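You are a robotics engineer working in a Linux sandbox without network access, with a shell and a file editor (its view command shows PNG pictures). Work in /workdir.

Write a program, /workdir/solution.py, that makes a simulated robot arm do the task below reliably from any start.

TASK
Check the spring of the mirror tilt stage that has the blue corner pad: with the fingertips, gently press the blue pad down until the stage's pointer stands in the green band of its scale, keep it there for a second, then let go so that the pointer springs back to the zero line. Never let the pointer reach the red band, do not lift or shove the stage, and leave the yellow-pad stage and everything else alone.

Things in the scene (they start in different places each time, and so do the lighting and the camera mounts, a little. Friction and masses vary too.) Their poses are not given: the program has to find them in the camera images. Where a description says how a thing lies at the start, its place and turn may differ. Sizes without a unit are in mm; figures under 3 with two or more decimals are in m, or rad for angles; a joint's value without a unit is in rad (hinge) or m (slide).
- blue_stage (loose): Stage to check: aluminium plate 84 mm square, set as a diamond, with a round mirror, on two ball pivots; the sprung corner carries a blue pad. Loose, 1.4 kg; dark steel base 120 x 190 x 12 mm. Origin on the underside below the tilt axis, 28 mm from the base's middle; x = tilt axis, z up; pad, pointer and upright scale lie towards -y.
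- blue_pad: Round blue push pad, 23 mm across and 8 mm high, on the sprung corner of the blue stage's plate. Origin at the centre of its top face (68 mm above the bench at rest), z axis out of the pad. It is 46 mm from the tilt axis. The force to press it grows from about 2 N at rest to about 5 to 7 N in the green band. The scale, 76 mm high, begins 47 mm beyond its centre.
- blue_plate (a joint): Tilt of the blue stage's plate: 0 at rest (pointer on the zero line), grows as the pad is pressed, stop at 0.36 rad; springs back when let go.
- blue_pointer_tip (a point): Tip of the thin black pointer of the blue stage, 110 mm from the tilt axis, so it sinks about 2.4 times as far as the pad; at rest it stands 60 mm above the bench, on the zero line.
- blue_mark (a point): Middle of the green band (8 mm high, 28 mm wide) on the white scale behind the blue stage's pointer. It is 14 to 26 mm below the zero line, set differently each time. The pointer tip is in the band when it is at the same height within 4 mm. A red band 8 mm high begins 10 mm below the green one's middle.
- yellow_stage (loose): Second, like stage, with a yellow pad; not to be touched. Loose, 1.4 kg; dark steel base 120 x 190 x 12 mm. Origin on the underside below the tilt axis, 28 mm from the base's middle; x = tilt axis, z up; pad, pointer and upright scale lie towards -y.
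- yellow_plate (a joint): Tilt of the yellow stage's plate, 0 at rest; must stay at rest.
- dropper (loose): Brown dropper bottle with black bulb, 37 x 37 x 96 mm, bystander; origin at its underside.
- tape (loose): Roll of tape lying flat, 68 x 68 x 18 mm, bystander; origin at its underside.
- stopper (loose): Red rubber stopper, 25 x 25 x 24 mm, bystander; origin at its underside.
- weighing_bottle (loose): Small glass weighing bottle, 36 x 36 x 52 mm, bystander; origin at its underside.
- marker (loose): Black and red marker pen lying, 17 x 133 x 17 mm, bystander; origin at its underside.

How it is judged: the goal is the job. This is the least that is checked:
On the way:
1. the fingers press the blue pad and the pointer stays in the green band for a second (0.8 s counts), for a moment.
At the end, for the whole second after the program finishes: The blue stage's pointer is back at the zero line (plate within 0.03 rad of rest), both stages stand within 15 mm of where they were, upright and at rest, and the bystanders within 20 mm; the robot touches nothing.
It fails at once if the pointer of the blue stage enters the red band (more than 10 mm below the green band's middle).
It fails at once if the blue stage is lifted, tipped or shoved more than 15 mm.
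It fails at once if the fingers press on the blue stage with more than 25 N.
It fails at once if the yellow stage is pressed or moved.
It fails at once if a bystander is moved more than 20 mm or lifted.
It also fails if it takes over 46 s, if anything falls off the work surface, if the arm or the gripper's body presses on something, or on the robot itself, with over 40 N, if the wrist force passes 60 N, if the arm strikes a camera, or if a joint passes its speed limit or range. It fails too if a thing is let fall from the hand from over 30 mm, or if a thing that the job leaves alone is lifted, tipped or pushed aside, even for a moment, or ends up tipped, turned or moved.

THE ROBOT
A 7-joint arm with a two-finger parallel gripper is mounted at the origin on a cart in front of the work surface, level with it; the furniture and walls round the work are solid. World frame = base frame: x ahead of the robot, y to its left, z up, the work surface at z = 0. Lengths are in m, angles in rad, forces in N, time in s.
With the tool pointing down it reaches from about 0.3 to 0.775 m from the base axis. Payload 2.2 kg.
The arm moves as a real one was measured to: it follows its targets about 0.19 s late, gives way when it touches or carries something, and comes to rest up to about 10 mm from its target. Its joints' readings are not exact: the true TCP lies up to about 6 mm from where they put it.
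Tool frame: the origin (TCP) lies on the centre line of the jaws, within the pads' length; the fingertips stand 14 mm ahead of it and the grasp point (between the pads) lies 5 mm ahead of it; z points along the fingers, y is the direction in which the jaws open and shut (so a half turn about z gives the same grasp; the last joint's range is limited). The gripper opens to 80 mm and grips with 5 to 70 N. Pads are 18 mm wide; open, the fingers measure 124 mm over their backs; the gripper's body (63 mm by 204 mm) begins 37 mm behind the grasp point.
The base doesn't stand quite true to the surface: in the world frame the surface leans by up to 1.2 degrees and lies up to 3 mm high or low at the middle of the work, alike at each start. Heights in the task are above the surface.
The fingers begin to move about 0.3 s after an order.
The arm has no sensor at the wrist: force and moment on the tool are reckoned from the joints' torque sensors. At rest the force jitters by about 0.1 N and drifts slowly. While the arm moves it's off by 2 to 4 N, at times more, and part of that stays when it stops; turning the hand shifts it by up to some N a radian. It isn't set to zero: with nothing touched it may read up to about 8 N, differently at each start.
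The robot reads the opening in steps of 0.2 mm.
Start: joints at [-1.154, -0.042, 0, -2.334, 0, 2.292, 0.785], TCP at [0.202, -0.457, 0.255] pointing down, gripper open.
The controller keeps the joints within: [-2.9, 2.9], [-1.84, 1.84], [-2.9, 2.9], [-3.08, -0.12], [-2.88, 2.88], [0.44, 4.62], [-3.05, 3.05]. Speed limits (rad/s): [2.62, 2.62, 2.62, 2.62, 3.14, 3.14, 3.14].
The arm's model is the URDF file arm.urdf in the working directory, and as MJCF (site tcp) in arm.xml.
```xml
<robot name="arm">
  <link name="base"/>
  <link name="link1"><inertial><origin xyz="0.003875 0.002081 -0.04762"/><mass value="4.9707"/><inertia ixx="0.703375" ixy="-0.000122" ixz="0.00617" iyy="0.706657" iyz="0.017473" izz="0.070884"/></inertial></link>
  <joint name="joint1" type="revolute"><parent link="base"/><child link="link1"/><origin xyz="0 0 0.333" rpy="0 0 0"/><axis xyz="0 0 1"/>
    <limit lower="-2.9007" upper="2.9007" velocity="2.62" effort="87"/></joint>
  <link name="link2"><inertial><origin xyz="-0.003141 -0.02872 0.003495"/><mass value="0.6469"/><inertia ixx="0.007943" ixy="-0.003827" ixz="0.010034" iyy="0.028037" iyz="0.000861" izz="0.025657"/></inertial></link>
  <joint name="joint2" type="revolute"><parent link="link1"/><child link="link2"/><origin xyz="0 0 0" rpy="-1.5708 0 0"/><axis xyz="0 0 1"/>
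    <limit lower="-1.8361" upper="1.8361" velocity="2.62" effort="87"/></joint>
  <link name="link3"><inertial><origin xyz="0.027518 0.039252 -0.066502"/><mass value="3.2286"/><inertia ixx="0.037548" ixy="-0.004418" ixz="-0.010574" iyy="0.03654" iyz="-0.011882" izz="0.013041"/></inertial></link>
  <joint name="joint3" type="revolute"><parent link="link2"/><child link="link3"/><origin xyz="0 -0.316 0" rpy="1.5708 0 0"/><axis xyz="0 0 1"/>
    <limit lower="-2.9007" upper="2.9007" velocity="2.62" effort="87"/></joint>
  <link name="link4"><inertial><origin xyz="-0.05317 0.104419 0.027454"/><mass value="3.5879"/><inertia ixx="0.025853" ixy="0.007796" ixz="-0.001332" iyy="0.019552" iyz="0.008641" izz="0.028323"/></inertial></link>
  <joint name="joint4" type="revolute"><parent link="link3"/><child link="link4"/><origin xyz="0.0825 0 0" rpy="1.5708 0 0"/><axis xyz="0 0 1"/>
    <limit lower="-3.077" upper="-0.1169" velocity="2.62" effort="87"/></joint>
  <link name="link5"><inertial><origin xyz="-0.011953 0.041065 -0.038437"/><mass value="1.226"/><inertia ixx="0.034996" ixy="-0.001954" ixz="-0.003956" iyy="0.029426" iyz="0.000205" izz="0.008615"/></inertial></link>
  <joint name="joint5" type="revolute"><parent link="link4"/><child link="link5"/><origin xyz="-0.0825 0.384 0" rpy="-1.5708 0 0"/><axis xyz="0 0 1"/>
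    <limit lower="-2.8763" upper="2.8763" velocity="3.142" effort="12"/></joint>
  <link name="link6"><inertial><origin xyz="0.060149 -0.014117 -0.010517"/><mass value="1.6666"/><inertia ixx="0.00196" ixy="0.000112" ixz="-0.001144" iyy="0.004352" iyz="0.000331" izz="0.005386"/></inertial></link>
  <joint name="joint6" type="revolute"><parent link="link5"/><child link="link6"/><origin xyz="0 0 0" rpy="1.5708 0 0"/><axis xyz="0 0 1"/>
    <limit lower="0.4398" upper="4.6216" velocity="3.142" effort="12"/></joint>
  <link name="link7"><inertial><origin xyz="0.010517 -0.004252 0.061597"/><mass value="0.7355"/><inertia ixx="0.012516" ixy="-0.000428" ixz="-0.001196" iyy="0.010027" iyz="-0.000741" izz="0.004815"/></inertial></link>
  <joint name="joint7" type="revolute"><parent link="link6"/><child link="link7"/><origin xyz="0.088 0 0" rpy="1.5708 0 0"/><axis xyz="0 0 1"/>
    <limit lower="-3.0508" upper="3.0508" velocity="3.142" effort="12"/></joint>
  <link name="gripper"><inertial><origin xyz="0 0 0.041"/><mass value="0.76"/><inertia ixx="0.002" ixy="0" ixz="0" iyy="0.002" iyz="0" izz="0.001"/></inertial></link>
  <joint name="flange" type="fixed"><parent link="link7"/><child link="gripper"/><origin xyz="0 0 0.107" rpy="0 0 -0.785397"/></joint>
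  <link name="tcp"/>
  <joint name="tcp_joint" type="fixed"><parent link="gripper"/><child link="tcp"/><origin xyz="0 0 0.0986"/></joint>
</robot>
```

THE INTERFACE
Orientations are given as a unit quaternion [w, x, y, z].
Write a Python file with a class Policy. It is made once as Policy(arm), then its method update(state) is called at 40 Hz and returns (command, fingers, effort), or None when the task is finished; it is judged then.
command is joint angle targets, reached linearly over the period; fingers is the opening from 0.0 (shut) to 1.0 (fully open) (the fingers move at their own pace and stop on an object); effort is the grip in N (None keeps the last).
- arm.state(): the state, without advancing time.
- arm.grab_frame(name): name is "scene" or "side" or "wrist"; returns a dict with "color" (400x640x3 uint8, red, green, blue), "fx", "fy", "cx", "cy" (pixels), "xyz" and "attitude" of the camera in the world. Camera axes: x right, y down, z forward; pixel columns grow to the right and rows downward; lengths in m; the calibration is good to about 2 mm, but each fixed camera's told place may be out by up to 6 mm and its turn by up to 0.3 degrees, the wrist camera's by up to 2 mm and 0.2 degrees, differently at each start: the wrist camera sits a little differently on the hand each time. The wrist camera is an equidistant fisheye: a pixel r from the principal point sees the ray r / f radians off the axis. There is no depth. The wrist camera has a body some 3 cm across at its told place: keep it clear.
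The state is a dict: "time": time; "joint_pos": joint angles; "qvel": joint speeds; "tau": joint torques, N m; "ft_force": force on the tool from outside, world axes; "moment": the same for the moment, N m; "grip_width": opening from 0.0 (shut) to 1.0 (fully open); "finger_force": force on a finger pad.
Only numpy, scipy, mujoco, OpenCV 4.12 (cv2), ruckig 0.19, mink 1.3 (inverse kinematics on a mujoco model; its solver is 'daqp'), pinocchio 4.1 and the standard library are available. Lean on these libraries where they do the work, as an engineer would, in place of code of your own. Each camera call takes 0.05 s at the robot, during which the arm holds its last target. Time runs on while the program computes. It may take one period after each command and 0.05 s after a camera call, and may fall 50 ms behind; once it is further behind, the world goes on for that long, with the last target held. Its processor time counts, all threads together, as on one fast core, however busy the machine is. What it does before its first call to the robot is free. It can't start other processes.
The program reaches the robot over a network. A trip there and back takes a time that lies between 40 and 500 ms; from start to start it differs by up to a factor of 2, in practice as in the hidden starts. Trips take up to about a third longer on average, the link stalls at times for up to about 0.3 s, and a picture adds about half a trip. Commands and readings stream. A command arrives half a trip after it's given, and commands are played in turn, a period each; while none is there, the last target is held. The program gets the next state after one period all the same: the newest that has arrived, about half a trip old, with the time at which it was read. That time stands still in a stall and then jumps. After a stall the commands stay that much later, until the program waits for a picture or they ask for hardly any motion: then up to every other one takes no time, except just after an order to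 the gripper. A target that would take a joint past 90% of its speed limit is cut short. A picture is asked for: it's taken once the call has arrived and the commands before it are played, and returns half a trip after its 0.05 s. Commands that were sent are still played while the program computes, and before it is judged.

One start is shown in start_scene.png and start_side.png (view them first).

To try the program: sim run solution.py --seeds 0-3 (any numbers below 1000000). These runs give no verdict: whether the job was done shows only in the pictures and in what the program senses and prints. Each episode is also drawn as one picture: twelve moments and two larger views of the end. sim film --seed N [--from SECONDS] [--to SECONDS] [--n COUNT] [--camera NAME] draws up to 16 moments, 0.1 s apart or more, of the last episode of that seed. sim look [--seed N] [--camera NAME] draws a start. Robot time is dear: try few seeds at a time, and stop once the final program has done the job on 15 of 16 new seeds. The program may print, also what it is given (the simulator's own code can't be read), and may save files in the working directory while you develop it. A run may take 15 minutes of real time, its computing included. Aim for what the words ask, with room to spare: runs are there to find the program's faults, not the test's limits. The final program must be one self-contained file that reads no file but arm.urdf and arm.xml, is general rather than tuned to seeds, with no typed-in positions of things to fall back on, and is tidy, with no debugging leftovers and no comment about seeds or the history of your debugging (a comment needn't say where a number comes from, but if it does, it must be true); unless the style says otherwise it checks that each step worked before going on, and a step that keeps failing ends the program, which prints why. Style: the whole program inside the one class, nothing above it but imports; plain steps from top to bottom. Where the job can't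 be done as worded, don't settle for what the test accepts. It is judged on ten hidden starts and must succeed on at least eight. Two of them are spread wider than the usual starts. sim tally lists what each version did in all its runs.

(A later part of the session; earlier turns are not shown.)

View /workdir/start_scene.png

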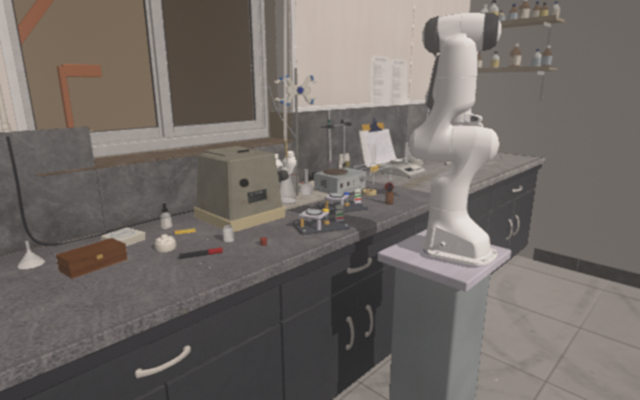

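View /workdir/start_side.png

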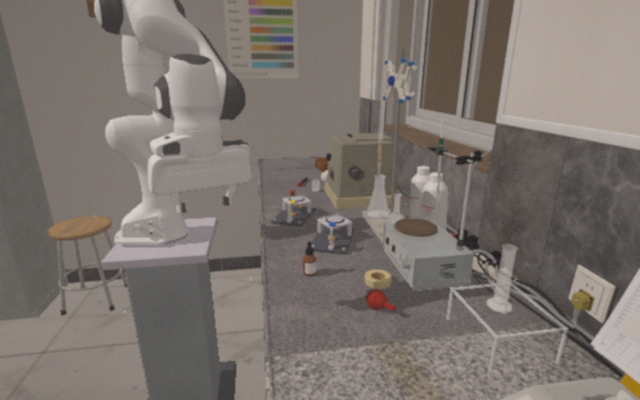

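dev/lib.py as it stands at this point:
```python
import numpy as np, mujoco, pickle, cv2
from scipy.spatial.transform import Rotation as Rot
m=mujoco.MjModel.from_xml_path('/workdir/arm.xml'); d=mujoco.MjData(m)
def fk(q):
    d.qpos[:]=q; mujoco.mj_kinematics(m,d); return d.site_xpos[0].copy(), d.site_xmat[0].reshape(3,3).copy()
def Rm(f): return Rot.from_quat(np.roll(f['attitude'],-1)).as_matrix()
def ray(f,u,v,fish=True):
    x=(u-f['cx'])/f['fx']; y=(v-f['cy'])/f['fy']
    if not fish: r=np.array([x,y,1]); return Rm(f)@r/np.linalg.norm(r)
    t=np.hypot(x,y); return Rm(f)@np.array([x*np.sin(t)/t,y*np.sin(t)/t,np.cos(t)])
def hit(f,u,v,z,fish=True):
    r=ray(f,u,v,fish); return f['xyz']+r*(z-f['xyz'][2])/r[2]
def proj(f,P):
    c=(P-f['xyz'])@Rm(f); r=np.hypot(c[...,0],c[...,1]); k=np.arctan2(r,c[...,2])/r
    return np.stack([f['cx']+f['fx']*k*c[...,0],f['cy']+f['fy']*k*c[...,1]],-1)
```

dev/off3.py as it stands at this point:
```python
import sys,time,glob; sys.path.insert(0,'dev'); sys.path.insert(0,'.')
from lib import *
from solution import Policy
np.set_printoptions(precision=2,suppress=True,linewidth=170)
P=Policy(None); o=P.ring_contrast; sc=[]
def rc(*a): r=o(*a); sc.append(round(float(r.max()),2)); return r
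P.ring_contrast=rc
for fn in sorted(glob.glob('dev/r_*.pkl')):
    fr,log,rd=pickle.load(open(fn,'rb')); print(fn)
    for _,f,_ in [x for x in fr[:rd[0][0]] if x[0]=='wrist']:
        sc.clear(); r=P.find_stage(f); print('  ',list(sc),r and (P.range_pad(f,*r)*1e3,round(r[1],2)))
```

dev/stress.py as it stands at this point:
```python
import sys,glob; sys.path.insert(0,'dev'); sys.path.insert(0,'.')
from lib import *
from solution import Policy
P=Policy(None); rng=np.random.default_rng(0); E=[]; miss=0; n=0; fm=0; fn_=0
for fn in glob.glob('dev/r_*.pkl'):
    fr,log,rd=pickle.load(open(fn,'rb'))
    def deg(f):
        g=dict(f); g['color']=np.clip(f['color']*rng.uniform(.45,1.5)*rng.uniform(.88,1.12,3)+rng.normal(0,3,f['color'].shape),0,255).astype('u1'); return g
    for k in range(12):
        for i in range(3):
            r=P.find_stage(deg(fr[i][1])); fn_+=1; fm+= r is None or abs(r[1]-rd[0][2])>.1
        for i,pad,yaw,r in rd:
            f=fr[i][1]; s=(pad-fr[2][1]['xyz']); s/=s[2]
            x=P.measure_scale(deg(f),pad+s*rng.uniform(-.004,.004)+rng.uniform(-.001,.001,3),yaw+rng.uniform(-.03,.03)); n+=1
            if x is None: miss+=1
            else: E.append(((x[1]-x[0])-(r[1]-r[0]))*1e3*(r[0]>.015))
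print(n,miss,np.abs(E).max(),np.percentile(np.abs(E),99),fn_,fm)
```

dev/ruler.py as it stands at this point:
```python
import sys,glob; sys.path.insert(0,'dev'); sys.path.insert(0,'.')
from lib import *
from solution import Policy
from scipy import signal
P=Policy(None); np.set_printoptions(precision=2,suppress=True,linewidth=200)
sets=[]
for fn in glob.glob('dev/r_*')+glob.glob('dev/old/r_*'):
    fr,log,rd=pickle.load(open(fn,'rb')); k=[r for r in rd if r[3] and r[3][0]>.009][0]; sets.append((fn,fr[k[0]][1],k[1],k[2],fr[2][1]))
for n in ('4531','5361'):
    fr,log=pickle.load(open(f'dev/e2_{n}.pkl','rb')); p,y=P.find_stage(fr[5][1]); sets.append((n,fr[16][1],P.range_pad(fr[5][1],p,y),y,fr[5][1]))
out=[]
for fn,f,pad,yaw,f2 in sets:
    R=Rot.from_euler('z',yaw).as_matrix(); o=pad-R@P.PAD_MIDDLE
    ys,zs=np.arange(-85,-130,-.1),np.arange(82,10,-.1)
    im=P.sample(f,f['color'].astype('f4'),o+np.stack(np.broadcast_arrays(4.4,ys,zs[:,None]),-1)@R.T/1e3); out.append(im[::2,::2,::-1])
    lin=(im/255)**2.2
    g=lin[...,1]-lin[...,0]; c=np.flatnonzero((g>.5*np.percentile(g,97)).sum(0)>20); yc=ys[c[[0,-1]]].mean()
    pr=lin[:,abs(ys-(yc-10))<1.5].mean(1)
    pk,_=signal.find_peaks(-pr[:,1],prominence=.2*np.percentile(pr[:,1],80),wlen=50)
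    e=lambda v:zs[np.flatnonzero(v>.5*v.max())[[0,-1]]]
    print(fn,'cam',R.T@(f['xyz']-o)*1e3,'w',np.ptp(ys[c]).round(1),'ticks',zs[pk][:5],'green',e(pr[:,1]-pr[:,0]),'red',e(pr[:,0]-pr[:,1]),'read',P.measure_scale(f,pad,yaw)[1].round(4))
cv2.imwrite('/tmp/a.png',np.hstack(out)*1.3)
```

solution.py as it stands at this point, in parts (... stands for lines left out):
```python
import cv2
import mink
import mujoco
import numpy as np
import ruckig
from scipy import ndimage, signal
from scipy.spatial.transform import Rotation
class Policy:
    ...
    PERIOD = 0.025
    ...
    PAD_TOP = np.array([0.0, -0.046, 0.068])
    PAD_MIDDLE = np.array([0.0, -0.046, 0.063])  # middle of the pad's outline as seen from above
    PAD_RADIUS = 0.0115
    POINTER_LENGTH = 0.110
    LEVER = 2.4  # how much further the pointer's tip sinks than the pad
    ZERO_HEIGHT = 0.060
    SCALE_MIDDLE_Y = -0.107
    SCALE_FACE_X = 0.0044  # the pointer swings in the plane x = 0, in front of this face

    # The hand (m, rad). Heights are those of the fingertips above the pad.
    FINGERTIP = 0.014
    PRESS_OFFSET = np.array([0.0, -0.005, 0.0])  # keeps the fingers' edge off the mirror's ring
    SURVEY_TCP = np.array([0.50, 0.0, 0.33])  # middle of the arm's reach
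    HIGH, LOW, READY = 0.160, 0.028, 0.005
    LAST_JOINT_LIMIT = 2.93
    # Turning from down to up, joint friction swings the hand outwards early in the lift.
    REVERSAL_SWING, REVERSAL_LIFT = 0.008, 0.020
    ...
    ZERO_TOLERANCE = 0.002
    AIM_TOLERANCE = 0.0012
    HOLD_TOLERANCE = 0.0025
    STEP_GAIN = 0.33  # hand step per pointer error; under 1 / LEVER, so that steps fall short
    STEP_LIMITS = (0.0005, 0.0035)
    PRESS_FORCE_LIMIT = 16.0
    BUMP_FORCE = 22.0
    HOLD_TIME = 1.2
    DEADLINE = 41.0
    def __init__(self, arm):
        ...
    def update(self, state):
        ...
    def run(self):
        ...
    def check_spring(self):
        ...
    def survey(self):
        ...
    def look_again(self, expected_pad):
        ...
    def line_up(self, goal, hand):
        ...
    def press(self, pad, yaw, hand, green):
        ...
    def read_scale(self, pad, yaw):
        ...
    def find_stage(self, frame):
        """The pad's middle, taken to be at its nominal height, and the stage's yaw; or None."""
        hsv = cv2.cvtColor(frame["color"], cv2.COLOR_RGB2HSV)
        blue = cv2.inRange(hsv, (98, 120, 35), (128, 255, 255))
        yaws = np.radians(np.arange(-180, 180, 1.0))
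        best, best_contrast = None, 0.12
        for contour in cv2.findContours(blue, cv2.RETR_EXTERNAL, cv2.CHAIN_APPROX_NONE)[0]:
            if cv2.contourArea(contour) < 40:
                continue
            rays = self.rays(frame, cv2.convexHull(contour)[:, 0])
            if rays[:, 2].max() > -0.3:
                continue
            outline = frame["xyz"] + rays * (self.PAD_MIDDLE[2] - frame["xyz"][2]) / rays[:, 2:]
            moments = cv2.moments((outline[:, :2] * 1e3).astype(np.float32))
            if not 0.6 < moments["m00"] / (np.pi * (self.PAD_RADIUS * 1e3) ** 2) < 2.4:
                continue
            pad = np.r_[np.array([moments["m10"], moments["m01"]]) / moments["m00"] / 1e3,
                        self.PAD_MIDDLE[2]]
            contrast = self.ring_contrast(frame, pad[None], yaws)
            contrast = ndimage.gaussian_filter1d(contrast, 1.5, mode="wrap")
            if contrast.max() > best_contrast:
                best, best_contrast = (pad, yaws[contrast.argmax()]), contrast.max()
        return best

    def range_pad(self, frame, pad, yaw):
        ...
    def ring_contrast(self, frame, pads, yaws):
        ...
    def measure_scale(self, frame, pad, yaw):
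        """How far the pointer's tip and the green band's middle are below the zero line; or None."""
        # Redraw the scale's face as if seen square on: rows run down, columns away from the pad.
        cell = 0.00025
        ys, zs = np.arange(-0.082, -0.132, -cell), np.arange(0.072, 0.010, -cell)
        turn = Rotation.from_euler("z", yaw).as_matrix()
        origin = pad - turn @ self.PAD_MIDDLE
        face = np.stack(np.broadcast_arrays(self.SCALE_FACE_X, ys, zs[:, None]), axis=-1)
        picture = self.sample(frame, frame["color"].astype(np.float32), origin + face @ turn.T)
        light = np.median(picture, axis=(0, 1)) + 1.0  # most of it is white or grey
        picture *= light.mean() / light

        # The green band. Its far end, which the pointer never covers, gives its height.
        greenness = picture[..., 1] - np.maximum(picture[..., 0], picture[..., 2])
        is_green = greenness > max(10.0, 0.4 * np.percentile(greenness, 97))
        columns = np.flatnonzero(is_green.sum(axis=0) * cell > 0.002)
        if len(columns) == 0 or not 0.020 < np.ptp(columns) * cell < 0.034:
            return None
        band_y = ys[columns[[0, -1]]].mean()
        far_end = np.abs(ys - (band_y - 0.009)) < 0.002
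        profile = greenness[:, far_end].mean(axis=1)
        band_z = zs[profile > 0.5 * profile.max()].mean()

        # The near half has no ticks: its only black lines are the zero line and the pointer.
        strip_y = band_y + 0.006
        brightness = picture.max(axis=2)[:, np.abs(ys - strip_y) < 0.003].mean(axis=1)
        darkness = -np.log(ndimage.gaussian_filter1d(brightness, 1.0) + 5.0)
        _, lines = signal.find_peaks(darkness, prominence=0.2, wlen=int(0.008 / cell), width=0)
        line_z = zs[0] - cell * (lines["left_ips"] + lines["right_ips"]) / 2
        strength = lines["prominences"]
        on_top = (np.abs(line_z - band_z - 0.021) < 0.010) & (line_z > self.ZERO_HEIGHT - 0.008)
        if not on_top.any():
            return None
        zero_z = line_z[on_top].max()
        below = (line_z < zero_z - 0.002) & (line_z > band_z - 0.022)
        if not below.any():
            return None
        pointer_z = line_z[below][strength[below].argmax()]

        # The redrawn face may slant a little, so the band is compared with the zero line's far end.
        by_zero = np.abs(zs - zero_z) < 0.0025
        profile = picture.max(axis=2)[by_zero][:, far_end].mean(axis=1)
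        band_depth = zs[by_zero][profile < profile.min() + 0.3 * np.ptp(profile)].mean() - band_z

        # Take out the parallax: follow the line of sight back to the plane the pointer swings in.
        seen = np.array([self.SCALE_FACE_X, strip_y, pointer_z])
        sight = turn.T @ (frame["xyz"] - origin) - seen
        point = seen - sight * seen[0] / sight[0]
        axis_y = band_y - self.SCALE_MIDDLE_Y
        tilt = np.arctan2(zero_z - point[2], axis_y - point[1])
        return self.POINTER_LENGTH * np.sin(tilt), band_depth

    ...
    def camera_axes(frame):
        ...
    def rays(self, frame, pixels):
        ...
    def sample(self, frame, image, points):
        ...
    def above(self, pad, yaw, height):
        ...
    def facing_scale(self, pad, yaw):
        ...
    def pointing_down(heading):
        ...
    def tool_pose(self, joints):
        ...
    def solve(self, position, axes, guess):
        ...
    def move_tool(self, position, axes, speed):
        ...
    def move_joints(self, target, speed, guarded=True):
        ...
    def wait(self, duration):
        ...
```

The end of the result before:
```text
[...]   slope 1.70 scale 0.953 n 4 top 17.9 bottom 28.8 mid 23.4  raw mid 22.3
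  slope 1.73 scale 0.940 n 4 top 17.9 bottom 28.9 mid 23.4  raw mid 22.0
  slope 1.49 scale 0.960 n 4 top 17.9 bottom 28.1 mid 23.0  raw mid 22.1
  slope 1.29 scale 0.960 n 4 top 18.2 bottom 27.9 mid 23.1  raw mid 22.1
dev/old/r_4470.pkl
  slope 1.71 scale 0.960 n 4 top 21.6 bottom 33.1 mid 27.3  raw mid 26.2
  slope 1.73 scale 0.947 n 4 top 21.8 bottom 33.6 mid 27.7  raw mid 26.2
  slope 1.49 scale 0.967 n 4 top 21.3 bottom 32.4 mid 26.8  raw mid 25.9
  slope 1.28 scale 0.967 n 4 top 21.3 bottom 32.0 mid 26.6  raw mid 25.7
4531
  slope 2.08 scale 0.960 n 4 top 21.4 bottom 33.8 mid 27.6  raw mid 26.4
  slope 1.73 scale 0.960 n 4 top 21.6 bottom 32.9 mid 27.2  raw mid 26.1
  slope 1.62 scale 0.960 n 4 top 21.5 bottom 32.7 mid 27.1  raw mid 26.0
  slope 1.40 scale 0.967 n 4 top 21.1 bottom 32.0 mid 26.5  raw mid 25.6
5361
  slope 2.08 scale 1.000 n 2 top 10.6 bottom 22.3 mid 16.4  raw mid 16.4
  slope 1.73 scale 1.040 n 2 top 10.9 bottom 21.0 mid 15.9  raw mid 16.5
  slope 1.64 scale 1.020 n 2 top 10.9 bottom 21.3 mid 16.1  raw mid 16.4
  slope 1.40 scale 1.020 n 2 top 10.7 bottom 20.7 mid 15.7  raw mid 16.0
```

```bash
cd /workdir; python - <<'E'
s=open('solution.py').read()
def rep(a,b):
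    global s
    assert s.count(a)==1,a
    s=s.replace(a,b)
rep("in front of this face\n","in front of this face\n    BAND_THICKNESS = 0.0018  # the green band stands this far proud of the face\n")
rep("profile > 0.5 * profile.max()","profile > 0.4 * profile.max()")
rep("""        # Take out the parallax: follow the line of sight back to the plane the pointer swings in.
""","""        # Take out the parallax: follow the line of sight back to the pointer and into the band.
""")
rep("""        axis_y = band_y""","""        band_depth -= self.BAND_THICKNESS / 2 * sight[2] / -sight[0]
        axis_y = band_y""")
open('solution.py','w').write(s)
E
python -c "
import sys,glob; sys.path.insert(0,'dev')
from lib import *
from solution import Policy
P=Policy(None); np.set_printoptions(precision=1,suppress=True,linewidth=200)
for fn in glob.glob('dev/r_*')+glob.glob('dev/old/r_*'):
    fr,log,rd=pickle.load(open(fn,'rb')); print(np.array([P.measure_scale(fr[i][1],p,y)[1] for i,p,y,_ in rd]).T*1e3)
" && sim run solution.py --seeds 300-307 | grep -v drawn
```

```text
[25.7 25.7 26.1 25.8 25.8 25.9 25.6 25.7 25.8 25.5 25.6 25.6 25.5 25.5 25.5 25.5 26.  26.2 26.1 26.1]
[24.2 24.2 24.3 24.2 24.4 24.4 24.4 24.4 24.5 24.3 24.4 24.5 24.4 24.2 24.4 24.5 24.4 24.5 23.8]
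[21.1 21.1 21.2 21.  21.1 21.1 21.1 21.1 21.1 21.2 21.  21.  21.  20.9 21.  21.  21. ]
[24.4 24.4 24.7 24.4 24.5 24.3 24.5 24.5 24.3 24.4 24.3 24.3 24.4 24.4 24.4 24.3 24.3 24.2]
seed 300: ran (21.24 s)
  peaks (forces smoothed over 0.04 s; joint_speed as a share of its limit): {'wrist_N': 7.78, 'joint_speed': 0.47}
  printed:
    The green band is 21.7 mm below the zero line.
    Held at 20.7 mm for 1.4 s with about 7 N.
    Done: the pointer is back at the zero line (-0.0 mm).
seed 301: ran (6.19 s)
  peaks (forces smoothed over 0.04 s; joint_speed as a share of its limit): {'wrist_N': 2.79, 'joint_speed': 0.47}
  printed:
    Stopped: the blue pad is not where it was seen before
seed 302: ran (21.72 s)
  peaks (forces smoothed over 0.04 s; joint_speed as a share of its limit): {'wrist_N': 7.48, 'joint_speed': 0.51}
  printed:
    The green band is 26.7 mm below the zero line.
    Held at 25.6 mm for 1.3 s with about 8 N.
    Done: the pointer is back at the zero line (+0.4 mm).
seed 303: ran (21.78 s)
  peaks (forces smoothed over 0.04 s; joint_speed as a share of its limit): {'wrist_N': 8.59, 'joint_speed': 0.51}
  printed:
    The green band is 17.8 mm below the zero line.
    Held at 17.0 mm for 1.5 s with about 8 N.
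    Done: the pointer is back at the zero line (-0.2 mm).
seed 304: ran (22.09 s)
  peaks (forces smoothed over 0.04 s; joint_speed as a share of its limit): {'wrist_N': 5.76, 'joint_speed': 0.51}
  printed:
    The green band is 14.2 mm below the zero line.
    Held at 13.2 mm for 1.5 s with about 5 N.
    Done: the pointer is back at the zero line (+0.3 mm).
seed 305: ran (21.22 s)
  peaks (forces smoothed over 0.04 s; joint_speed as a share of its limit): {'wrist_N': 7.74, 'joint_speed': 0.47}
  printed:
    The green band is 25.2 mm below the zero line.
    Held at 24.3 mm for 1.6 s with about 6 N.
    Done: the pointer is back at the zero line (+0.1 mm).
seed 306: ran (23.07 s)
  peaks (forces smoothed over 0.04 s; joint_speed as a share of its limit): {'wrist_N': 9.37, 'joint_speed': 0.51}
  printed:
    The green band is 19.8 mm below the zero line.
    Held at 19.1 mm for 1.5 s with about 9 N.
    Done: the pointer is back at the zero line (-0.1 mm).
seed 307: ran (20.38 s)
  peaks (forces smoothed over 0.04 s; joint_speed as a share of its limit): {'wrist_N': 5.33, 'joint_speed': 0.47}
  printed:
    The green band is 15.0 mm below the zero line.
    Held at 14.1 mm for 1.2 s with about 4 N.
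    Done: the pointer is back at the zero line (+0.2 mm).
8 run
```

```bash
cd /workdir; cat solution.py dev/tail.py > dev/logged.py; mv dev/r_*.pkl dev/old/; sim run dev/logged.py --seeds 301; python -c "
import sys,glob; sys.path.insert(0,'dev')
from lib import *
fr,log,rd=pickle.load(open(glob.glob('dev/r_*')[0],'rb'))
cv2.imwrite('/tmp/a.png',np.vstack([cv2.resize(np.hstack([f[1]['color'][...,::-1],cv2.cvtColor(cv2.inRange(cv2.cvtColor(f[1]['color'],cv2.COLOR_RGB2HSV),(98,120,35),(128,255,255)),8)]),None,fx=1.3,fy=1.3) for f in (fr[0],fr[-1])]))"
```

View /tmp/a.png

```text
seed 301: ran (6.69 s)
  peaks (forces smoothed over 0.04 s; joint_speed as a share of its limit): {'wrist_N': 2.79, 'joint_speed': 0.47}
  printed:
    find 2.1167 (array([ 529.3, -161.5,   63. ]), np.float64(2.16))
    find 3.6833 None
    find 4.0083 None
    find 4.2417 None
    Stopped: the blue pad is not where it was seen before
    tag 5293
seed 301 drawn, picture: /workdir/pics/film_38_301.png
1 run
```

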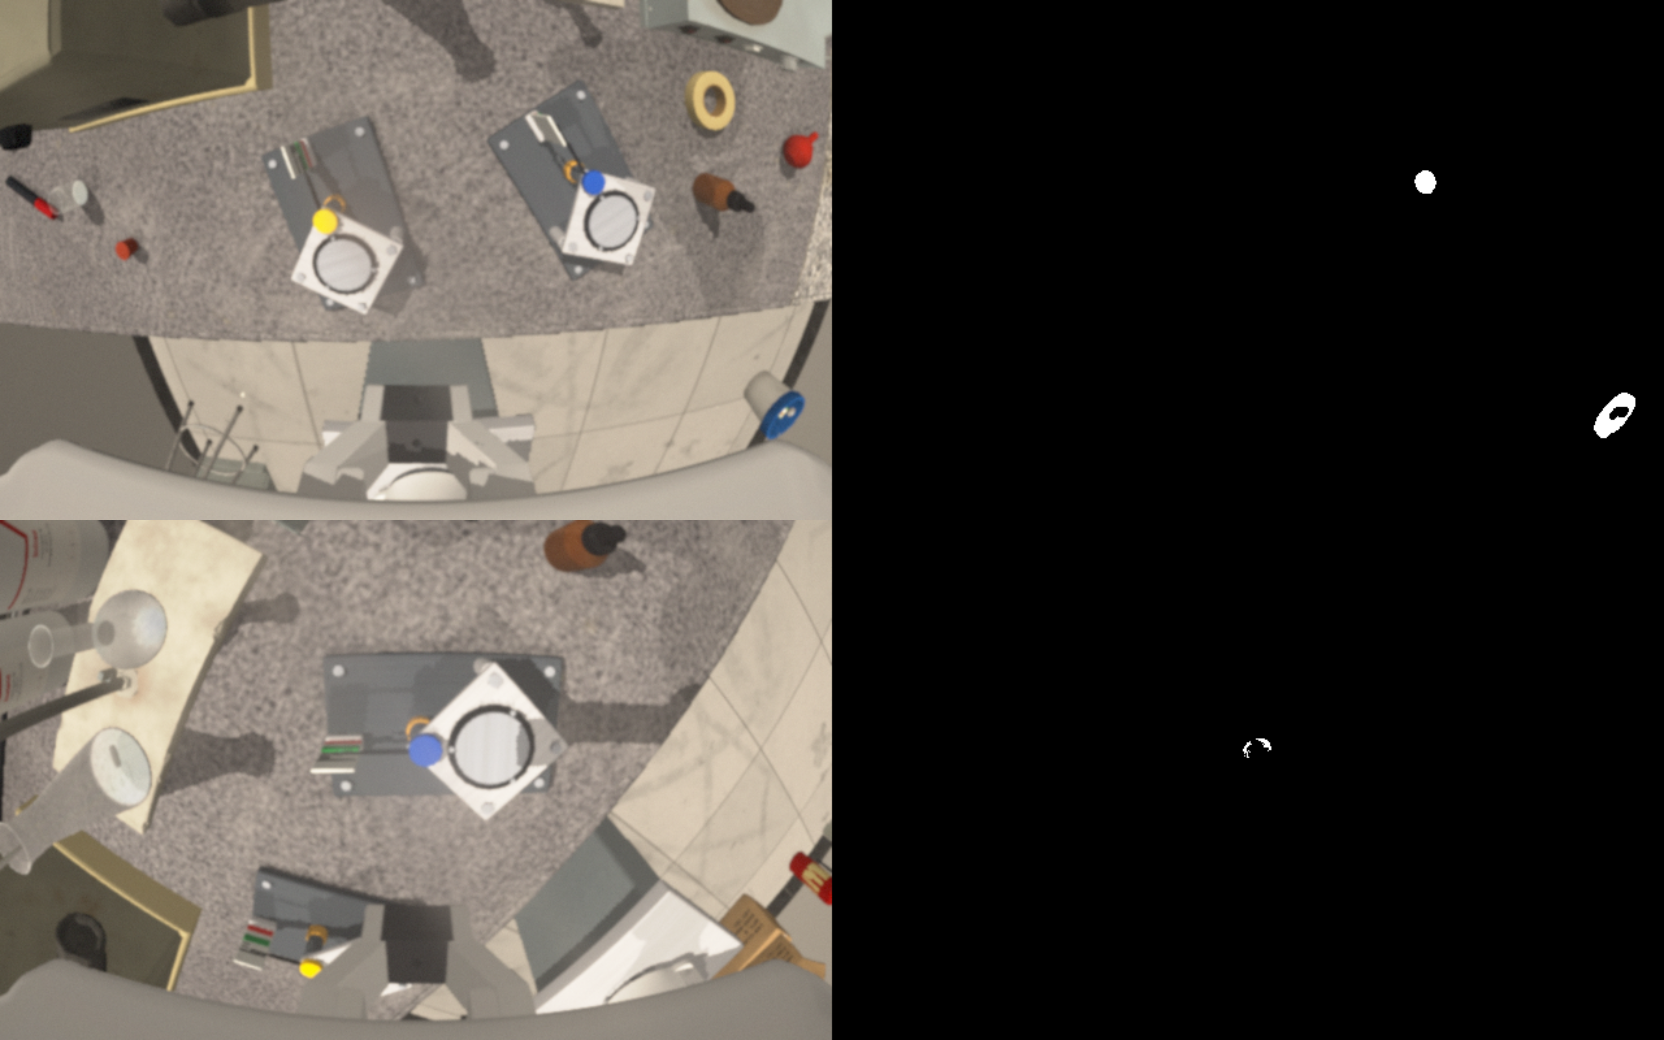

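```bash
cd /workdir; python - <<'E'
s=open('solution.py').read()
def rep(a,b):
    global s
    assert s.count(a)==1,a
    s=s.replace(a,b)
rep("""        hsv = cv2.cvtColor(frame["color"], cv2.COLOR_RGB2HSV)
        blue = cv2.inRange(hsv, (98, 120, 35), (128, 255, 255))
""","""        # Shadow and glare both weaken the blue, so it is outlined at several levels.
        colour = cv2.blur(frame["color"], (3, 3)).astype(np.int16)
        blueness = colour[..., 2] - (colour[..., 0] + colour[..., 1]) // 2
        contours = [contour for level in (25, 40, 60) for contour in cv2.findContours(
            np.uint8(blueness > level), cv2.RETR_EXTERNAL, cv2.CHAIN_APPROX_SIMPLE)[0]]
""")
rep("for contour in cv2.findContours(blue, cv2.RETR_EXTERNAL, cv2.CHAIN_APPROX_NONE)[0]:","for contour in contours:")
open('solution.py','w').write(s)
E
cat > dev/off3.py <<'E'
import sys,time,glob; sys.path.insert(0,'dev'); sys.path.insert(0,'.')
from lib import *
from solution import Policy
np.set_printoptions(precision=1,suppress=True,linewidth=170)
P=Policy(None); o=P.ring_contrast; sc=[]
def rc(*a): r=o(*a); sc.append(round(float(r.max()),2)); return r
P.ring_contrast=rc
for fn in glob.glob('dev/r_*.pkl')+glob.glob('dev/old/r_*.pkl'):
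    fr,log,rd=pickle.load(open(fn,'rb')); print(fn,rd and rd[0][1]*1e3)
    for _,f,_ in fr[:3]:
        sc.clear(); t=time.process_time(); r=P.find_stage(f); print('  ',list(sc),r and (P.range_pad(f,*r)*1e3,round(r[1],2)),round(time.process_time()-t,3))
E
python dev/off3.py; rm dev/r_*.pkl; cat solution.py dev/tail.py > dev/logged.py; sim run dev/logged.py --seeds 301;  python -c "
import sys,glob; sys.path.insert(0,'dev')
from lib import *
fr,log,rd=pickle.load(open(glob.glob('dev/r_*')[0],'rb'))
cv2.imwrite('/tmp/a.png',cv2.resize(np.hstack([f[1]['color'][150:380,120:520,::-1] for f in (fr[2],fr[-2])]),None,fx=2,fy=2))"
```

View /tmp/a.png

```text
dev/r_5293.pkl []
   [0.26, 0.25, 0.26] (array([ 527.6, -166.5,   52.8]), np.float64(2.16)) 0.018
   [0.29, 0.29, 0.29] (array([ 522.8, -160.2,   58. ]), np.float64(2.22)) 0.015
   [0.29, 0.29, 0.29] (array([ 522.7, -160.1,   57.8]), np.float64(2.22)) 0.014
dev/old/r_4810.pkl [482.2 292.3  61. ]
   [0.16, 0.16, 0.16] (array([481.4, 284.6,  66. ]), np.float64(2.51)) 0.018
   [0.29, 0.29, 0.29] (array([484.4, 292. ,  59.5]), np.float64(2.48)) 0.015
   [0.28, 0.28, 0.28] (array([481.9, 292.4,  60.5]), np.float64(2.51)) 0.015
dev/old/r_5161.pkl [ 509.7 -209.9   62.5]
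   [0.29, 0.28, 0.29] (array([ 517.1, -212.7,   65.5]), np.float64(-1.29)) 0.015
   [0.43, 0.43, 0.43] (array([ 510.9, -211.8,   61.8]), np.float64(-1.29)) 0.014
   [0.54, 0.54, 0.55] (array([ 510. , -210.3,   62.5]), np.float64(-1.29)) 0.015
dev/old/r_4521.pkl [456.5 183.9  61.5]
   [0.16, 0.16, 0.15] (array([446.1, 183.6,  48. ]), np.float64(0.38)) 0.016
   [0.4, 0.4, 0.4] (array([458.1, 184.1,  60.3]), np.float64(0.42)) 0.017
   [0.49, 0.49, 0.48] (array([457. , 184.2,  61. ]), np.float64(0.42)) 0.016
dev/old/r_4470.pkl [453.2 205.9  63.8]
   [0.33, 0.32, 0.33] (array([447.3, 201.5,  63.5]), np.float64(-1.36)) 0.018
   [0.45, 0.46, 0.45] (array([454.3, 205.4,  63. ]), np.float64(-1.33)) 0.013
   [0.56, 0.57, 0.57] (array([453.4, 206.1,  63.8]), np.float64(-1.33)) 0.013
seed 301: ran (20.67 s)
  peaks (forces smoothed over 0.04 s; joint_speed as a share of its limit): {'wrist_N': 6.69, 'joint_speed': 0.47}
  printed:
    find 2.1167 (array([ 529.3, -161.7,   63. ]), np.float64(2.16))
    find 3.6833 (array([ 523.8, -161.4,   63. ]), np.float64(2.22))
    find 5.0583 (array([ 522.3, -160.2,   63. ]), np.float64(2.25))
    6.22 [ 0.2 22.2] [-0.5  1.6  8.1] [ 0.3 -2.9  1.9]
    The green band is 22.2 mm below the zero line.
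    6.35 [ 0.2 22.2] [-0.5  1.6  8.2] [ 0.2 -3.   1.7]
    7.13 [ 0.1 22.1] [-0.5  1.6  6.3] [-1.  -2.8  2.2]
    7.9 [ 0.1 22.2] [-0.2  1.8  2.6] [-0.3 -2.4  3.3]
    8.68 [ 1.  22.4] [-0.3  1.6  1.1] [-0.7 -2.8  4.5]
    9.46 [ 4.  22.1] [-0.3  1.3 -0.1] [-0.9 -4.4  5.4]
    10.25 [ 7.8 22.3] [-0.3  0.8 -1.5] [-2.  -3.5  6.6]
    11.03 [12.7 22.1] [-0.3  0.3 -3.1] [-0.4 -3.4  8.1]
    11.8 [17.8 21.9] [-0.4 -0.1 -4.6] [-0.4 -2.4  8.9]
    12.55 [19.7 22. ] [-0.4 -0.2 -5.2] [-0.1 -2.2  9.6]
    13.23 [20.4 22. ] [-0.4 -0.3 -5.6] [-0.7 -2.2  9.3]
    13.91 [21.1 22. ] [-0.4 -0.4 -5.9] [-0.5 -2.1 10.6]
    14.22 [21.1 21.9] [-0.4 -0.4 -5.9] [-0.6 -2.  10.5]
    14.54 [21.1 21.9] [-0.4 -0.4 -5.9] [-0.4 -1.9 10.6]
    14.88 [21.1 21.9] [-0.4 -0.4 -5.9] [-0.6 -2.  10.6]
    15.2 [21.1 22. ] [-0.4 -0.4 -5.9] [-0.5 -2.  10.6]
    Held at 21.1 mm for 1.3 s with about 8 N.
    17.75 [ 0.2 22.3] [-0.1  1.2 25.4] [-0.4 -3.4  4.6]
    Done: the pointer is back at the zero line (+0.2 mm).
    tag 5292
seed 301 drawn, picture: /workdir/pics/film_39_301.png
1 run
```

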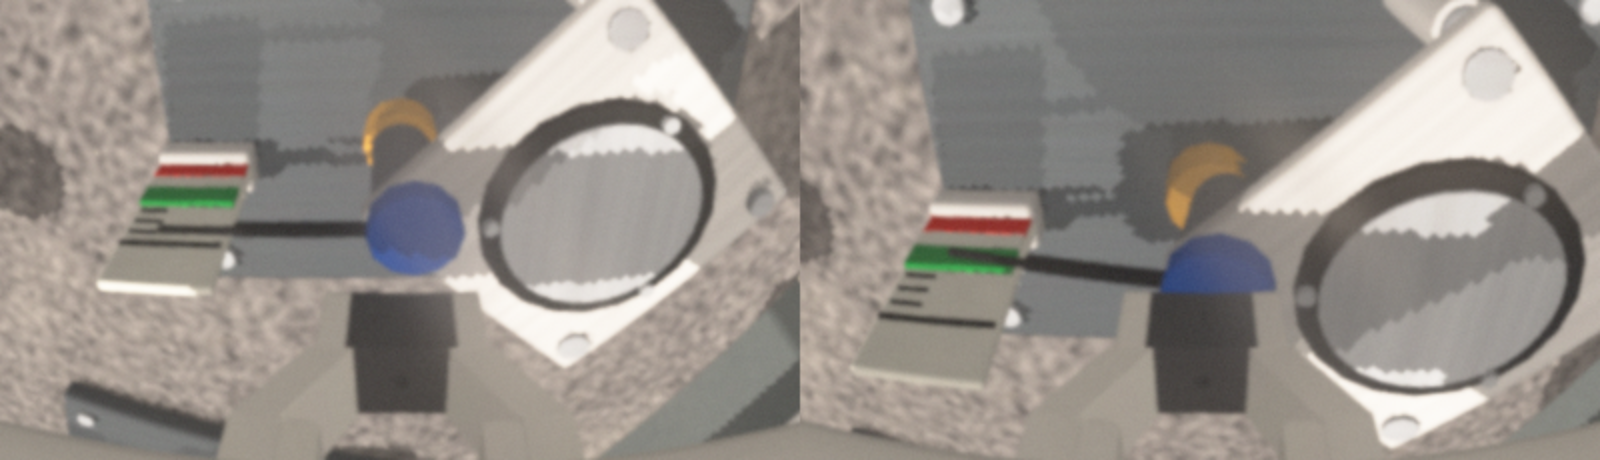

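```bash
cd /workdir; cat > dev/stress.py <<'E'
import sys,glob; sys.path.insert(0,'dev'); sys.path.insert(0,'.')
from lib import *
from solution import Policy
P=Policy(None); rng=np.random.default_rng(0)
D=[pickle.load(open(fn,'rb')) for fn in glob.glob('dev/r_*.pkl')+glob.glob('dev/old/r_*.pkl')]
for a,sg in ((0,.1),(.25,.6),(.4,.9),(.55,1.2)):
  E=[]; miss=n=fm=fn_=0
  def deg(f):
        g=dict(f); c=cv2.GaussianBlur(f['color']*(1-a)+a*170,None,sg); g['color']=np.clip(c*rng.uniform(.6,1.3)*rng.uniform(.92,1.08,3)+rng.normal(0,2,c.shape),0,255).astype('u1'); return g
  for fr,log,rd in D:
    for k in range(3):
        for i in range(3):
            r=P.find_stage(deg(fr[i][1])); fn_+=1; fm+= r is None or abs(r[1]-rd[0][2])>.12
        for i,pad,yaw,_ in rd:
            f=fr[i][1]; r=P.measure_scale(f,pad,yaw); s=(pad-fr[2][1]['xyz']); s/=s[2]
            x=P.measure_scale(deg(f),pad+s*rng.uniform(-.003,.003),yaw+rng.uniform(-.02,.02)); n+=1
            if x is None: miss+=1
            else: E.append(((x[1]-x[0])-(r[1]-r[0]))*1e3)
  print(a,'reads',n,'refused',miss,'max err',np.abs(E).max().round(1),'p99',np.percentile(np.abs(E),99).round(1),'finds',fn_,'missed',fm)
E
python dev/stress.py; python - <<'E'
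s=open('solution.py').read()
def rep(a,b):
    global s
    assert s.count(a)==1,a
    s=s.replace(a,b)
rep("None, 0.12","None, 0.08")
rep("Shadow and glare both","Shadow and haze both")
rep("prominence=0.2,","prominence=0.06,")
rep("""        line_z = zs[0] - cell * (lines["left_ips"] + lines["right_ips"]) / 2
        strength = lines["prominences"]
""","""        clear = lines["prominences"] > 0.25 * lines["prominences"].max(initial=0.0)
        line_z = zs[0] - cell * (lines["left_ips"] + lines["right_ips"])[clear] / 2
        strength = lines["prominences"][clear]
""")
open('solution.py','w').write(s)
E
python dev/stress.py
```

```text
0 reads 273 refused 0 max err 0.9 p99 0.7 finds 45 missed 0
0.25 reads 273 refused 1 max err 1.1 p99 0.8 finds 45 missed 8
0.4 reads 273 refused 40 max err 1.0 p99 0.7 finds 45 missed 16
0.55 reads 273 refused 256 max err 0.4 p99 0.3 finds 45 missed 30
0 reads 273 refused 0 max err 0.9 p99 0.7 finds 45 missed 0
0.25 reads 273 refused 1 max err 1.1 p99 0.8 finds 45 missed 2
0.4 reads 273 refused 1 max err 1.0 p99 0.8 finds 45 missed 7
0.55 reads 273 refused 0 max err 1.3 p99 1.0 finds 45 missed 18
```

```bash
cd /workdir; sim run solution.py --seeds 400-407 | grep -v -e drawn -e printed
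```

```text
seed 400: ran (21.15 s)
  peaks (forces smoothed over 0.04 s; joint_speed as a share of its limit): {'wrist_N': 6.8, 'joint_speed': 0.5}
    The green band is 22.2 mm below the zero line.
    Held at 21.3 mm for 1.3 s with about 7 N.
    Done: the pointer is back at the zero line (-1.0 mm).
seed 401: ran (20.9 s)
  peaks (forces smoothed over 0.04 s; joint_speed as a share of its limit): {'wrist_N': 5.92, 'joint_speed': 0.5}
    The green band is 18.5 mm below the zero line.
    Held at 17.4 mm for 1.4 s with about 6 N.
    Done: the pointer is back at the zero line (+0.2 mm).
seed 402: ran (21.51 s)
  peaks (forces smoothed over 0.04 s; joint_speed as a share of its limit): {'wrist_N': 7.18, 'joint_speed': 0.51}
    The green band is 20.7 mm below the zero line.
    Held at 19.6 mm for 1.4 s with about 7 N.
    Done: the pointer is back at the zero line (+0.3 mm).
seed 403: ran (21.36 s)
  peaks (forces smoothed over 0.04 s; joint_speed as a share of its limit): {'wrist_N': 5.78, 'joint_speed': 0.51}
    The green band is 17.7 mm below the zero line.
    Held at 16.7 mm for 1.5 s with about 5 N.
    Done: the pointer is back at the zero line (+0.3 mm).
seed 404: ran (21.57 s)
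  peaks (forces smoothed over 0.04 s; joint_speed as a share of its limit): {'wrist_N': 7.61, 'joint_speed': 0.47}
    The green band is 15.4 mm below the zero line.
    Held at 14.7 mm for 1.5 s with about 6 N.
    Done: the pointer is back at the zero line (-0.1 mm).
seed 405: ran (22.79 s)
  peaks (forces smoothed over 0.04 s; joint_speed as a share of its limit): {'wrist_N': 6.49, 'joint_speed': 0.51}
    The green band is 13.2 mm below the zero line.
    Held at 12.2 mm for 1.6 s with about 7 N.
    Done: the pointer is back at the zero line (+0.3 mm).
seed 406: ran (20.62 s)
  peaks (forces smoothed over 0.04 s; joint_speed as a share of its limit): {'wrist_N': 6.39, 'joint_speed': 0.47}
    The green band is 20.3 mm below the zero line.
    Held at 19.6 mm for 1.5 s with about 6 N.
    Done: the pointer is back at the zero line (+0.2 mm).
seed 407: ran (20.74 s)
  peaks (forces smoothed over 0.04 s; joint_speed as a share of its limit): {'wrist_N': 6.28, 'joint_speed': 0.49}
    The green band is 20.6 mm below the zero line.
    Held at 19.7 mm for 1.4 s with about 6 N.
    Done: the pointer is back at the zero line (+0.3 mm).
8 run
```

```bash
cd /workdir; sim run solution.py --seeds 408-415 | grep -v -e printed; sim tally
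```

```text
seed 408: ran (20.54 s)
  peaks (forces smoothed over 0.04 s; joint_speed as a share of its limit): {'wrist_N': 7.99, 'joint_speed': 0.47}
    The green band is 17.5 mm below the zero line.
    Held at 16.6 mm for 1.3 s with about 7 N.
    Done: the pointer is back at the zero line (-0.5 mm).
seed 409: ran (21.83 s)
  peaks (forces smoothed over 0.04 s; joint_speed as a share of its limit): {'wrist_N': 8.78, 'joint_speed': 0.46}
    The green band is 26.7 mm below the zero line.
    Held at 25.6 mm for 1.5 s with about 7 N.
    Done: the pointer is back at the zero line (-0.1 mm).
seed 410: ran (22.05 s)
  peaks (forces smoothed over 0.04 s; joint_speed as a share of its limit): {'wrist_N': 8.63, 'joint_speed': 0.51}
    The green band is 20.4 mm below the zero line.
    Held at 19.6 mm for 1.3 s with about 7 N.
    Done: the pointer is back at the zero line (+0.1 mm).
seed 411: ran (20.74 s)
  peaks (forces smoothed over 0.04 s; joint_speed as a share of its limit): {'wrist_N': 6.64, 'joint_speed': 0.47}
    The green band is 19.3 mm below the zero line.
    Held at 18.3 mm for 1.5 s with about 7 N.
    Done: the pointer is back at the zero line (+0.0 mm).
seed 412: ran (22.37 s)
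  peaks (forces smoothed over 0.04 s; joint_speed as a share of its limit): {'wrist_N': 6.82, 'joint_speed': 0.51}
    The green band is 16.3 mm below the zero line.
    Held at 15.6 mm for 1.5 s with about 4 N.
    Done: the pointer is back at the zero line (+0.2 mm).
seed 413: ran (22.72 s)
  peaks (forces smoothed over 0.04 s; joint_speed as a share of its limit): {'wrist_N': 6.48, 'joint_speed': 0.51}
    The green band is 15.3 mm below the zero line.
    Held at 14.4 mm for 1.5 s with about 6 N.
    Done: the pointer is back at the zero line (+0.2 mm).
seed 414: ran (22.08 s)
  peaks (forces smoothed over 0.04 s; joint_speed as a share of its limit): {'wrist_N': 7.85, 'joint_speed': 0.51}
    The green band is 16.8 mm below the zero line.
    Held at 16.1 mm for 1.5 s with about 6 N.
    Done: the pointer is back at the zero line (+0.1 mm).
seed 415: ran (21.82 s)
  peaks (forces smoothed over 0.04 s; joint_speed as a share of its limit): {'wrist_N': 8.54, 'joint_speed': 0.47}
    The green band is 20.9 mm below the zero line.
    Held at 19.9 mm for 1.6 s with about 7 N.
    Done: the pointer is back at the zero line (-0.2 mm).
seed 408 drawn, picture: /workdir/pics/film_55_408.png
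seed 409 drawn, picture: /workdir/pics/film_55_409.png
seed 410 drawn, picture: /workdir/pics/film_55_410.png
seed 411 drawn, picture: /workdir/pics/film_55_411.png
seed 412 drawn, picture: /workdir/pics/film_55_412.png
seed 413 drawn, picture: /workdir/pics/film_55_413.png
seed 414 drawn, picture: /workdir/pics/film_55_414.png
seed 415 drawn, picture: /workdir/pics/film_55_415.png
8 run
version 1, dev/explore1.py: 1 runs, on seeds 0; peak wrist force 1 N, highest fall 0 mm, largest shift of a thing to be left alone 0 mm
version 2, dev/explore2.py: 2 runs, on seeds 0-1; peak wrist force 7 N, highest fall 0 mm, largest shift of a thing to be left alone 0 mm
version 3, dev/logged.py: 4 runs, on seeds 0-3; peak wrist force 11 N, highest fall 0 mm, largest shift of a thing to be left alone 3 mm
version 4, dev/logged.py: 4 runs, on seeds 4-7; peak wrist force 11 N, highest fall 0 mm, largest shift of a thing to be left alone 2 mm
version 5, dev/logged.py: 3 runs, on seeds 0,2,5; peak wrist force 11 N, highest fall 0 mm, largest shift of a thing to be left alone 0 mm
version 6, solution.py: 6 runs, on seeds 100-105; peak wrist force 9 N, highest fall 0 mm, largest shift of a thing to be left alone 0 mm
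version 7, dev/logged.py: 1 runs, on seeds 104; peak wrist force 8 N, highest fall 0 mm, largest shift of a thing to be left alone 0 mm
version 8, solution.py: 8 runs, on seeds 200-207; peak wrist force 10 N, highest fall 0 mm, largest shift of a thing to be left alone 0 mm
version 9, solution.py: 8 runs, on seeds 300-307; peak wrist force 9 N, highest fall 0 mm, largest shift of a thing to be left alone 0 mm
version 10, dev/logged.py: 1 runs, on seeds 301; peak wrist force 3 N, highest fall 0 mm, largest shift of a thing to be left alone 0 mm
version 11, dev/logged.py: 1 runs, on seeds 301; peak wrist force 7 N, highest fall 0 mm, largest shift of a thing to be left alone 0 mm
version 12, solution.py as it stands: 16 runs, on seeds 400-415; peak wrist force 9 N, highest fall 0 mm, largest shift of a thing to be left alone 1 mm
```

View /workdir/pics/film_55_409.png

```bash
cd /workdir; sed -n 188,295p solution.py; grep -n -i -e seed -e debug -e pickle solution.py
```

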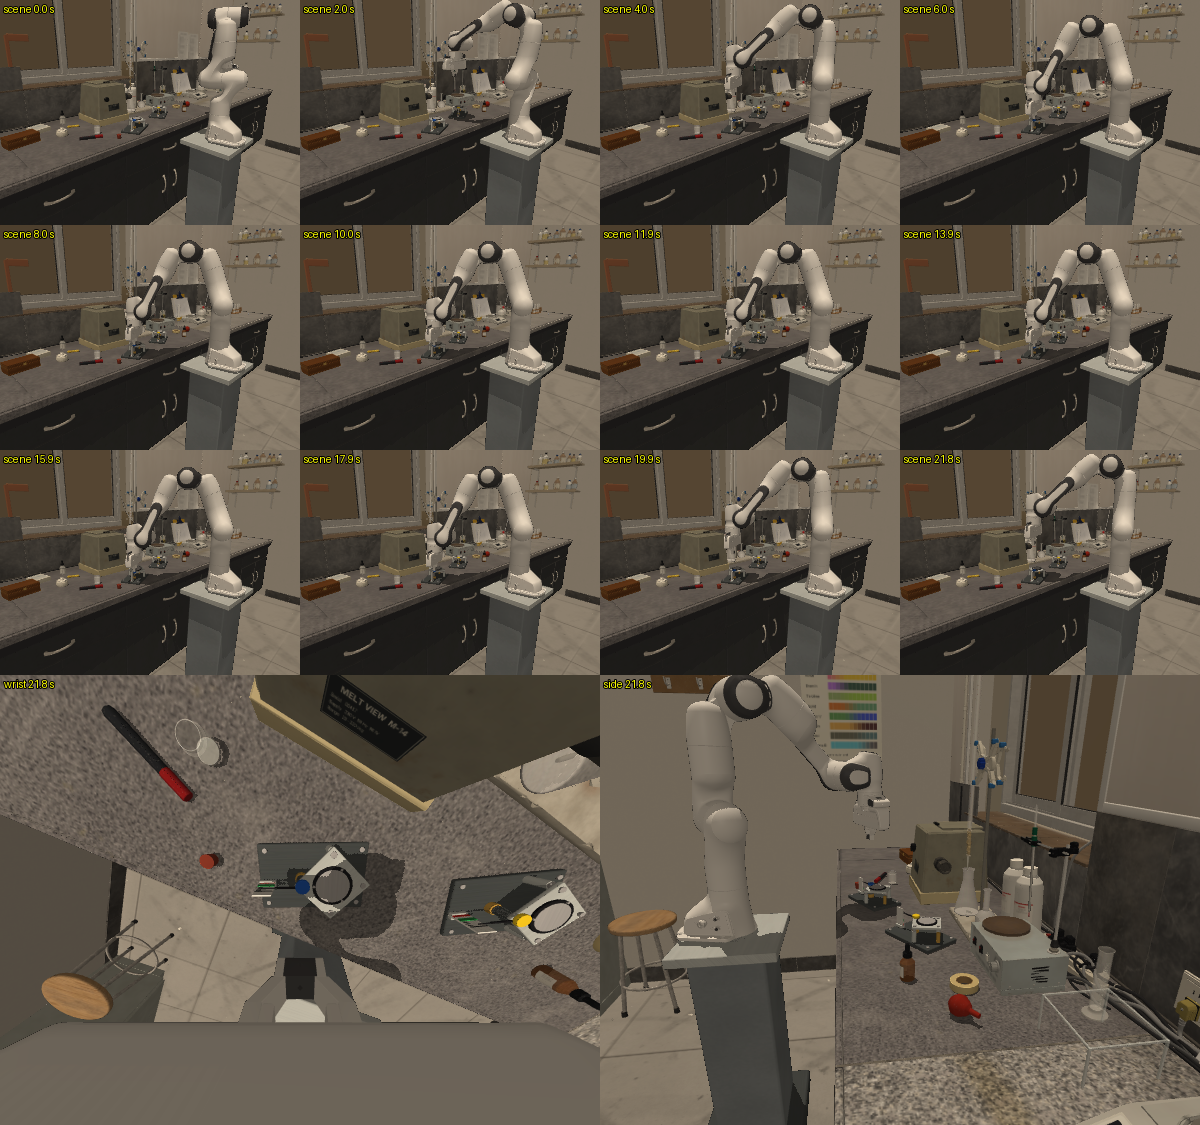

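```text

    # ------------------------------------------------------------------- vision

    def find_stage(self, frame):
        """The pad's middle, taken to be at its nominal height, and the stage's yaw; or None."""
        # Shadow and haze both weaken the blue, so it is outlined at several levels.
        colour = cv2.blur(frame["color"], (3, 3)).astype(np.int16)
        blueness = colour[..., 2] - (colour[..., 0] + colour[..., 1]) // 2
        contours = [contour for level in (25, 40, 60) for contour in cv2.findContours(
            np.uint8(blueness > level), cv2.RETR_EXTERNAL, cv2.CHAIN_APPROX_SIMPLE)[0]]
        yaws = np.radians(np.arange(-180, 180, 1.0))
        best, best_contrast = None, 0.08
        for contour in contours:
            if cv2.contourArea(contour) < 40:
                continue
            rays = self.rays(frame, cv2.convexHull(contour)[:, 0])
            if rays[:, 2].max() > -0.3:
                continue
            outline = frame["xyz"] + rays * (self.PAD_MIDDLE[2] - frame["xyz"][2]) / rays[:, 2:]
            moments = cv2.moments((outline[:, :2] * 1e3).astype(np.float32))
            if not 0.6 < moments["m00"] / (np.pi * (self.PAD_RADIUS * 1e3) ** 2) < 2.4:
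                continue
            pad = np.r_[np.array([moments["m10"], moments["m01"]]) / moments["m00"] / 1e3,
                        self.PAD_MIDDLE[2]]
            contrast = self.ring_contrast(frame, pad[None], yaws)
            contrast = ndimage.gaussian_filter1d(contrast, 1.5, mode="wrap")
            if contrast.max() > best_contrast:
                best, best_contrast = (pad, yaws[contrast.argmax()]), contrast.max()
        return best

    def range_pad(self, frame, pad, yaw):
        """Slide the pad along its line of sight to where the mirror's ring has the right size."""
        sight = (pad - frame["xyz"]) / (pad[2] - frame["xyz"][2])
        pads = pad + np.arange(-0.020, 0.020, 0.0005)[:, None] * sight
        contrast = self.ring_contrast(frame, pads, np.array([yaw]))
        return pads[contrast >= contrast.max() - 0.15 * np.ptp(contrast)].mean(axis=0)

    def ring_contrast(self, frame, pads, yaws):
        """How well each guess puts a black ring between a pale mirror and a pale plate."""
        around = np.linspace(0, 2 * np.pi, 36, endpoint=False)
        circles = np.vstack([np.c_[r * np.cos(around), r * np.sin(around), np.full(36, z)]
                             for r, z in ((0.023, 0.065), (0.029, 0.063), (0.036, 0.060))])
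        turns = Rotation.from_euler("z", yaws[:, None]).as_matrix()
        points = pads[:, None] + (circles - self.PAD_MIDDLE) @ turns.transpose(0, 2, 1)
        grey = cv2.cvtColor(frame["color"], cv2.COLOR_RGB2GRAY).astype(np.float32)
        mirror, ring, plate = np.split(self.sample(frame, grey, points), 3, axis=1)
        pale = np.minimum(mirror, plate)
        return ((pale - ring) / (pale + ring + 1.0)).mean(axis=1)

    def measure_scale(self, frame, pad, yaw):
        """How far the pointer's tip and the green band's middle are below the zero line; or None."""
        # Redraw the scale's face as if seen square on: rows run down, columns away from the pad.
        cell = 0.00025
        ys, zs = np.arange(-0.082, -0.132, -cell), np.arange(0.072, 0.010, -cell)
        turn = Rotation.from_euler("z", yaw).as_matrix()
        origin = pad - turn @ self.PAD_MIDDLE
        face = np.stack(np.broadcast_arrays(self.SCALE_FACE_X, ys, zs[:, None]), axis=-1)
        picture = self.sample(frame, frame["color"].astype(np.float32), origin + face @ turn.T)
        light = np.median(picture, axis=(0, 1)) + 1.0  # most of it is white or grey
        picture *= light.mean() / light

        # The green band. Its far end, which the pointer never covers, gives its height.
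        greenness = picture[..., 1] - np.maximum(picture[..., 0], picture[..., 2])
        is_green = greenness > max(10.0, 0.4 * np.percentile(greenness, 97))
        columns = np.flatnonzero(is_green.sum(axis=0) * cell > 0.002)
        if len(columns) == 0 or not 0.020 < np.ptp(columns) * cell < 0.034:
            return None
        band_y = ys[columns[[0, -1]]].mean()
        far_end = np.abs(ys - (band_y - 0.009)) < 0.002
        profile = greenness[:, far_end].mean(axis=1)
        band_z = zs[profile > 0.4 * profile.max()].mean()

        # The near half has no ticks: its only black lines are the zero line and the pointer.
        strip_y = band_y + 0.006
        brightness = picture.max(axis=2)[:, np.abs(ys - strip_y) < 0.003].mean(axis=1)
        darkness = -np.log(ndimage.gaussian_filter1d(brightness, 1.0) + 5.0)
        _, lines = signal.find_peaks(darkness, prominence=0.06, wlen=int(0.008 / cell), width=0)
        clear = lines["prominences"] > 0.25 * lines["prominences"].max(initial=0.0)
        line_z = zs[0] - cell * (lines["left_ips"] + lines["right_ips"])[clear] / 2
        strength = lines["prominences"][clear]
        on_top = (np.abs(line_z - band_z - 0.021) < 0.010) & (line_z > self.ZERO_HEIGHT - 0.008)
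        if not on_top.any():
            return None
        zero_z = line_z[on_top].max()
        below = (line_z < zero_z - 0.002) & (line_z > band_z - 0.022)
        if not below.any():
            return None
        pointer_z = line_z[below][strength[below].argmax()]

        # The redrawn face may slant a little, so the band is compared with the zero line's far end.
        by_zero = np.abs(zs - zero_z) < 0.0025
        profile = picture.max(axis=2)[by_zero][:, far_end].mean(axis=1)
        band_depth = zs[by_zero][profile < profile.min() + 0.3 * np.ptp(profile)].mean() - band_z

        # Take out the parallax: follow the line of sight back to the pointer and into the band.
        seen = np.array([self.SCALE_FACE_X, strip_y, pointer_z])
        sight = turn.T @ (frame["xyz"] - origin) - seen
        point = seen - sight * seen[0] / sight[0]
        band_depth -= self.BAND_THICKNESS / 2 * sight[2] / -sight[0]
        axis_y = band_y - self.SCALE_MIDDLE_Y
        tilt = np.arctan2(zero_z - point[2], axis_y - point[1])
        return self.POINTER_LENGTH * np.sin(tilt), band_depth

    @staticmethod
    def camera_axes(frame):
        return Rotation.from_quat(np.roll(frame["attitude"], -1)).as_matrix()

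    def rays(self, frame, pixels):
```

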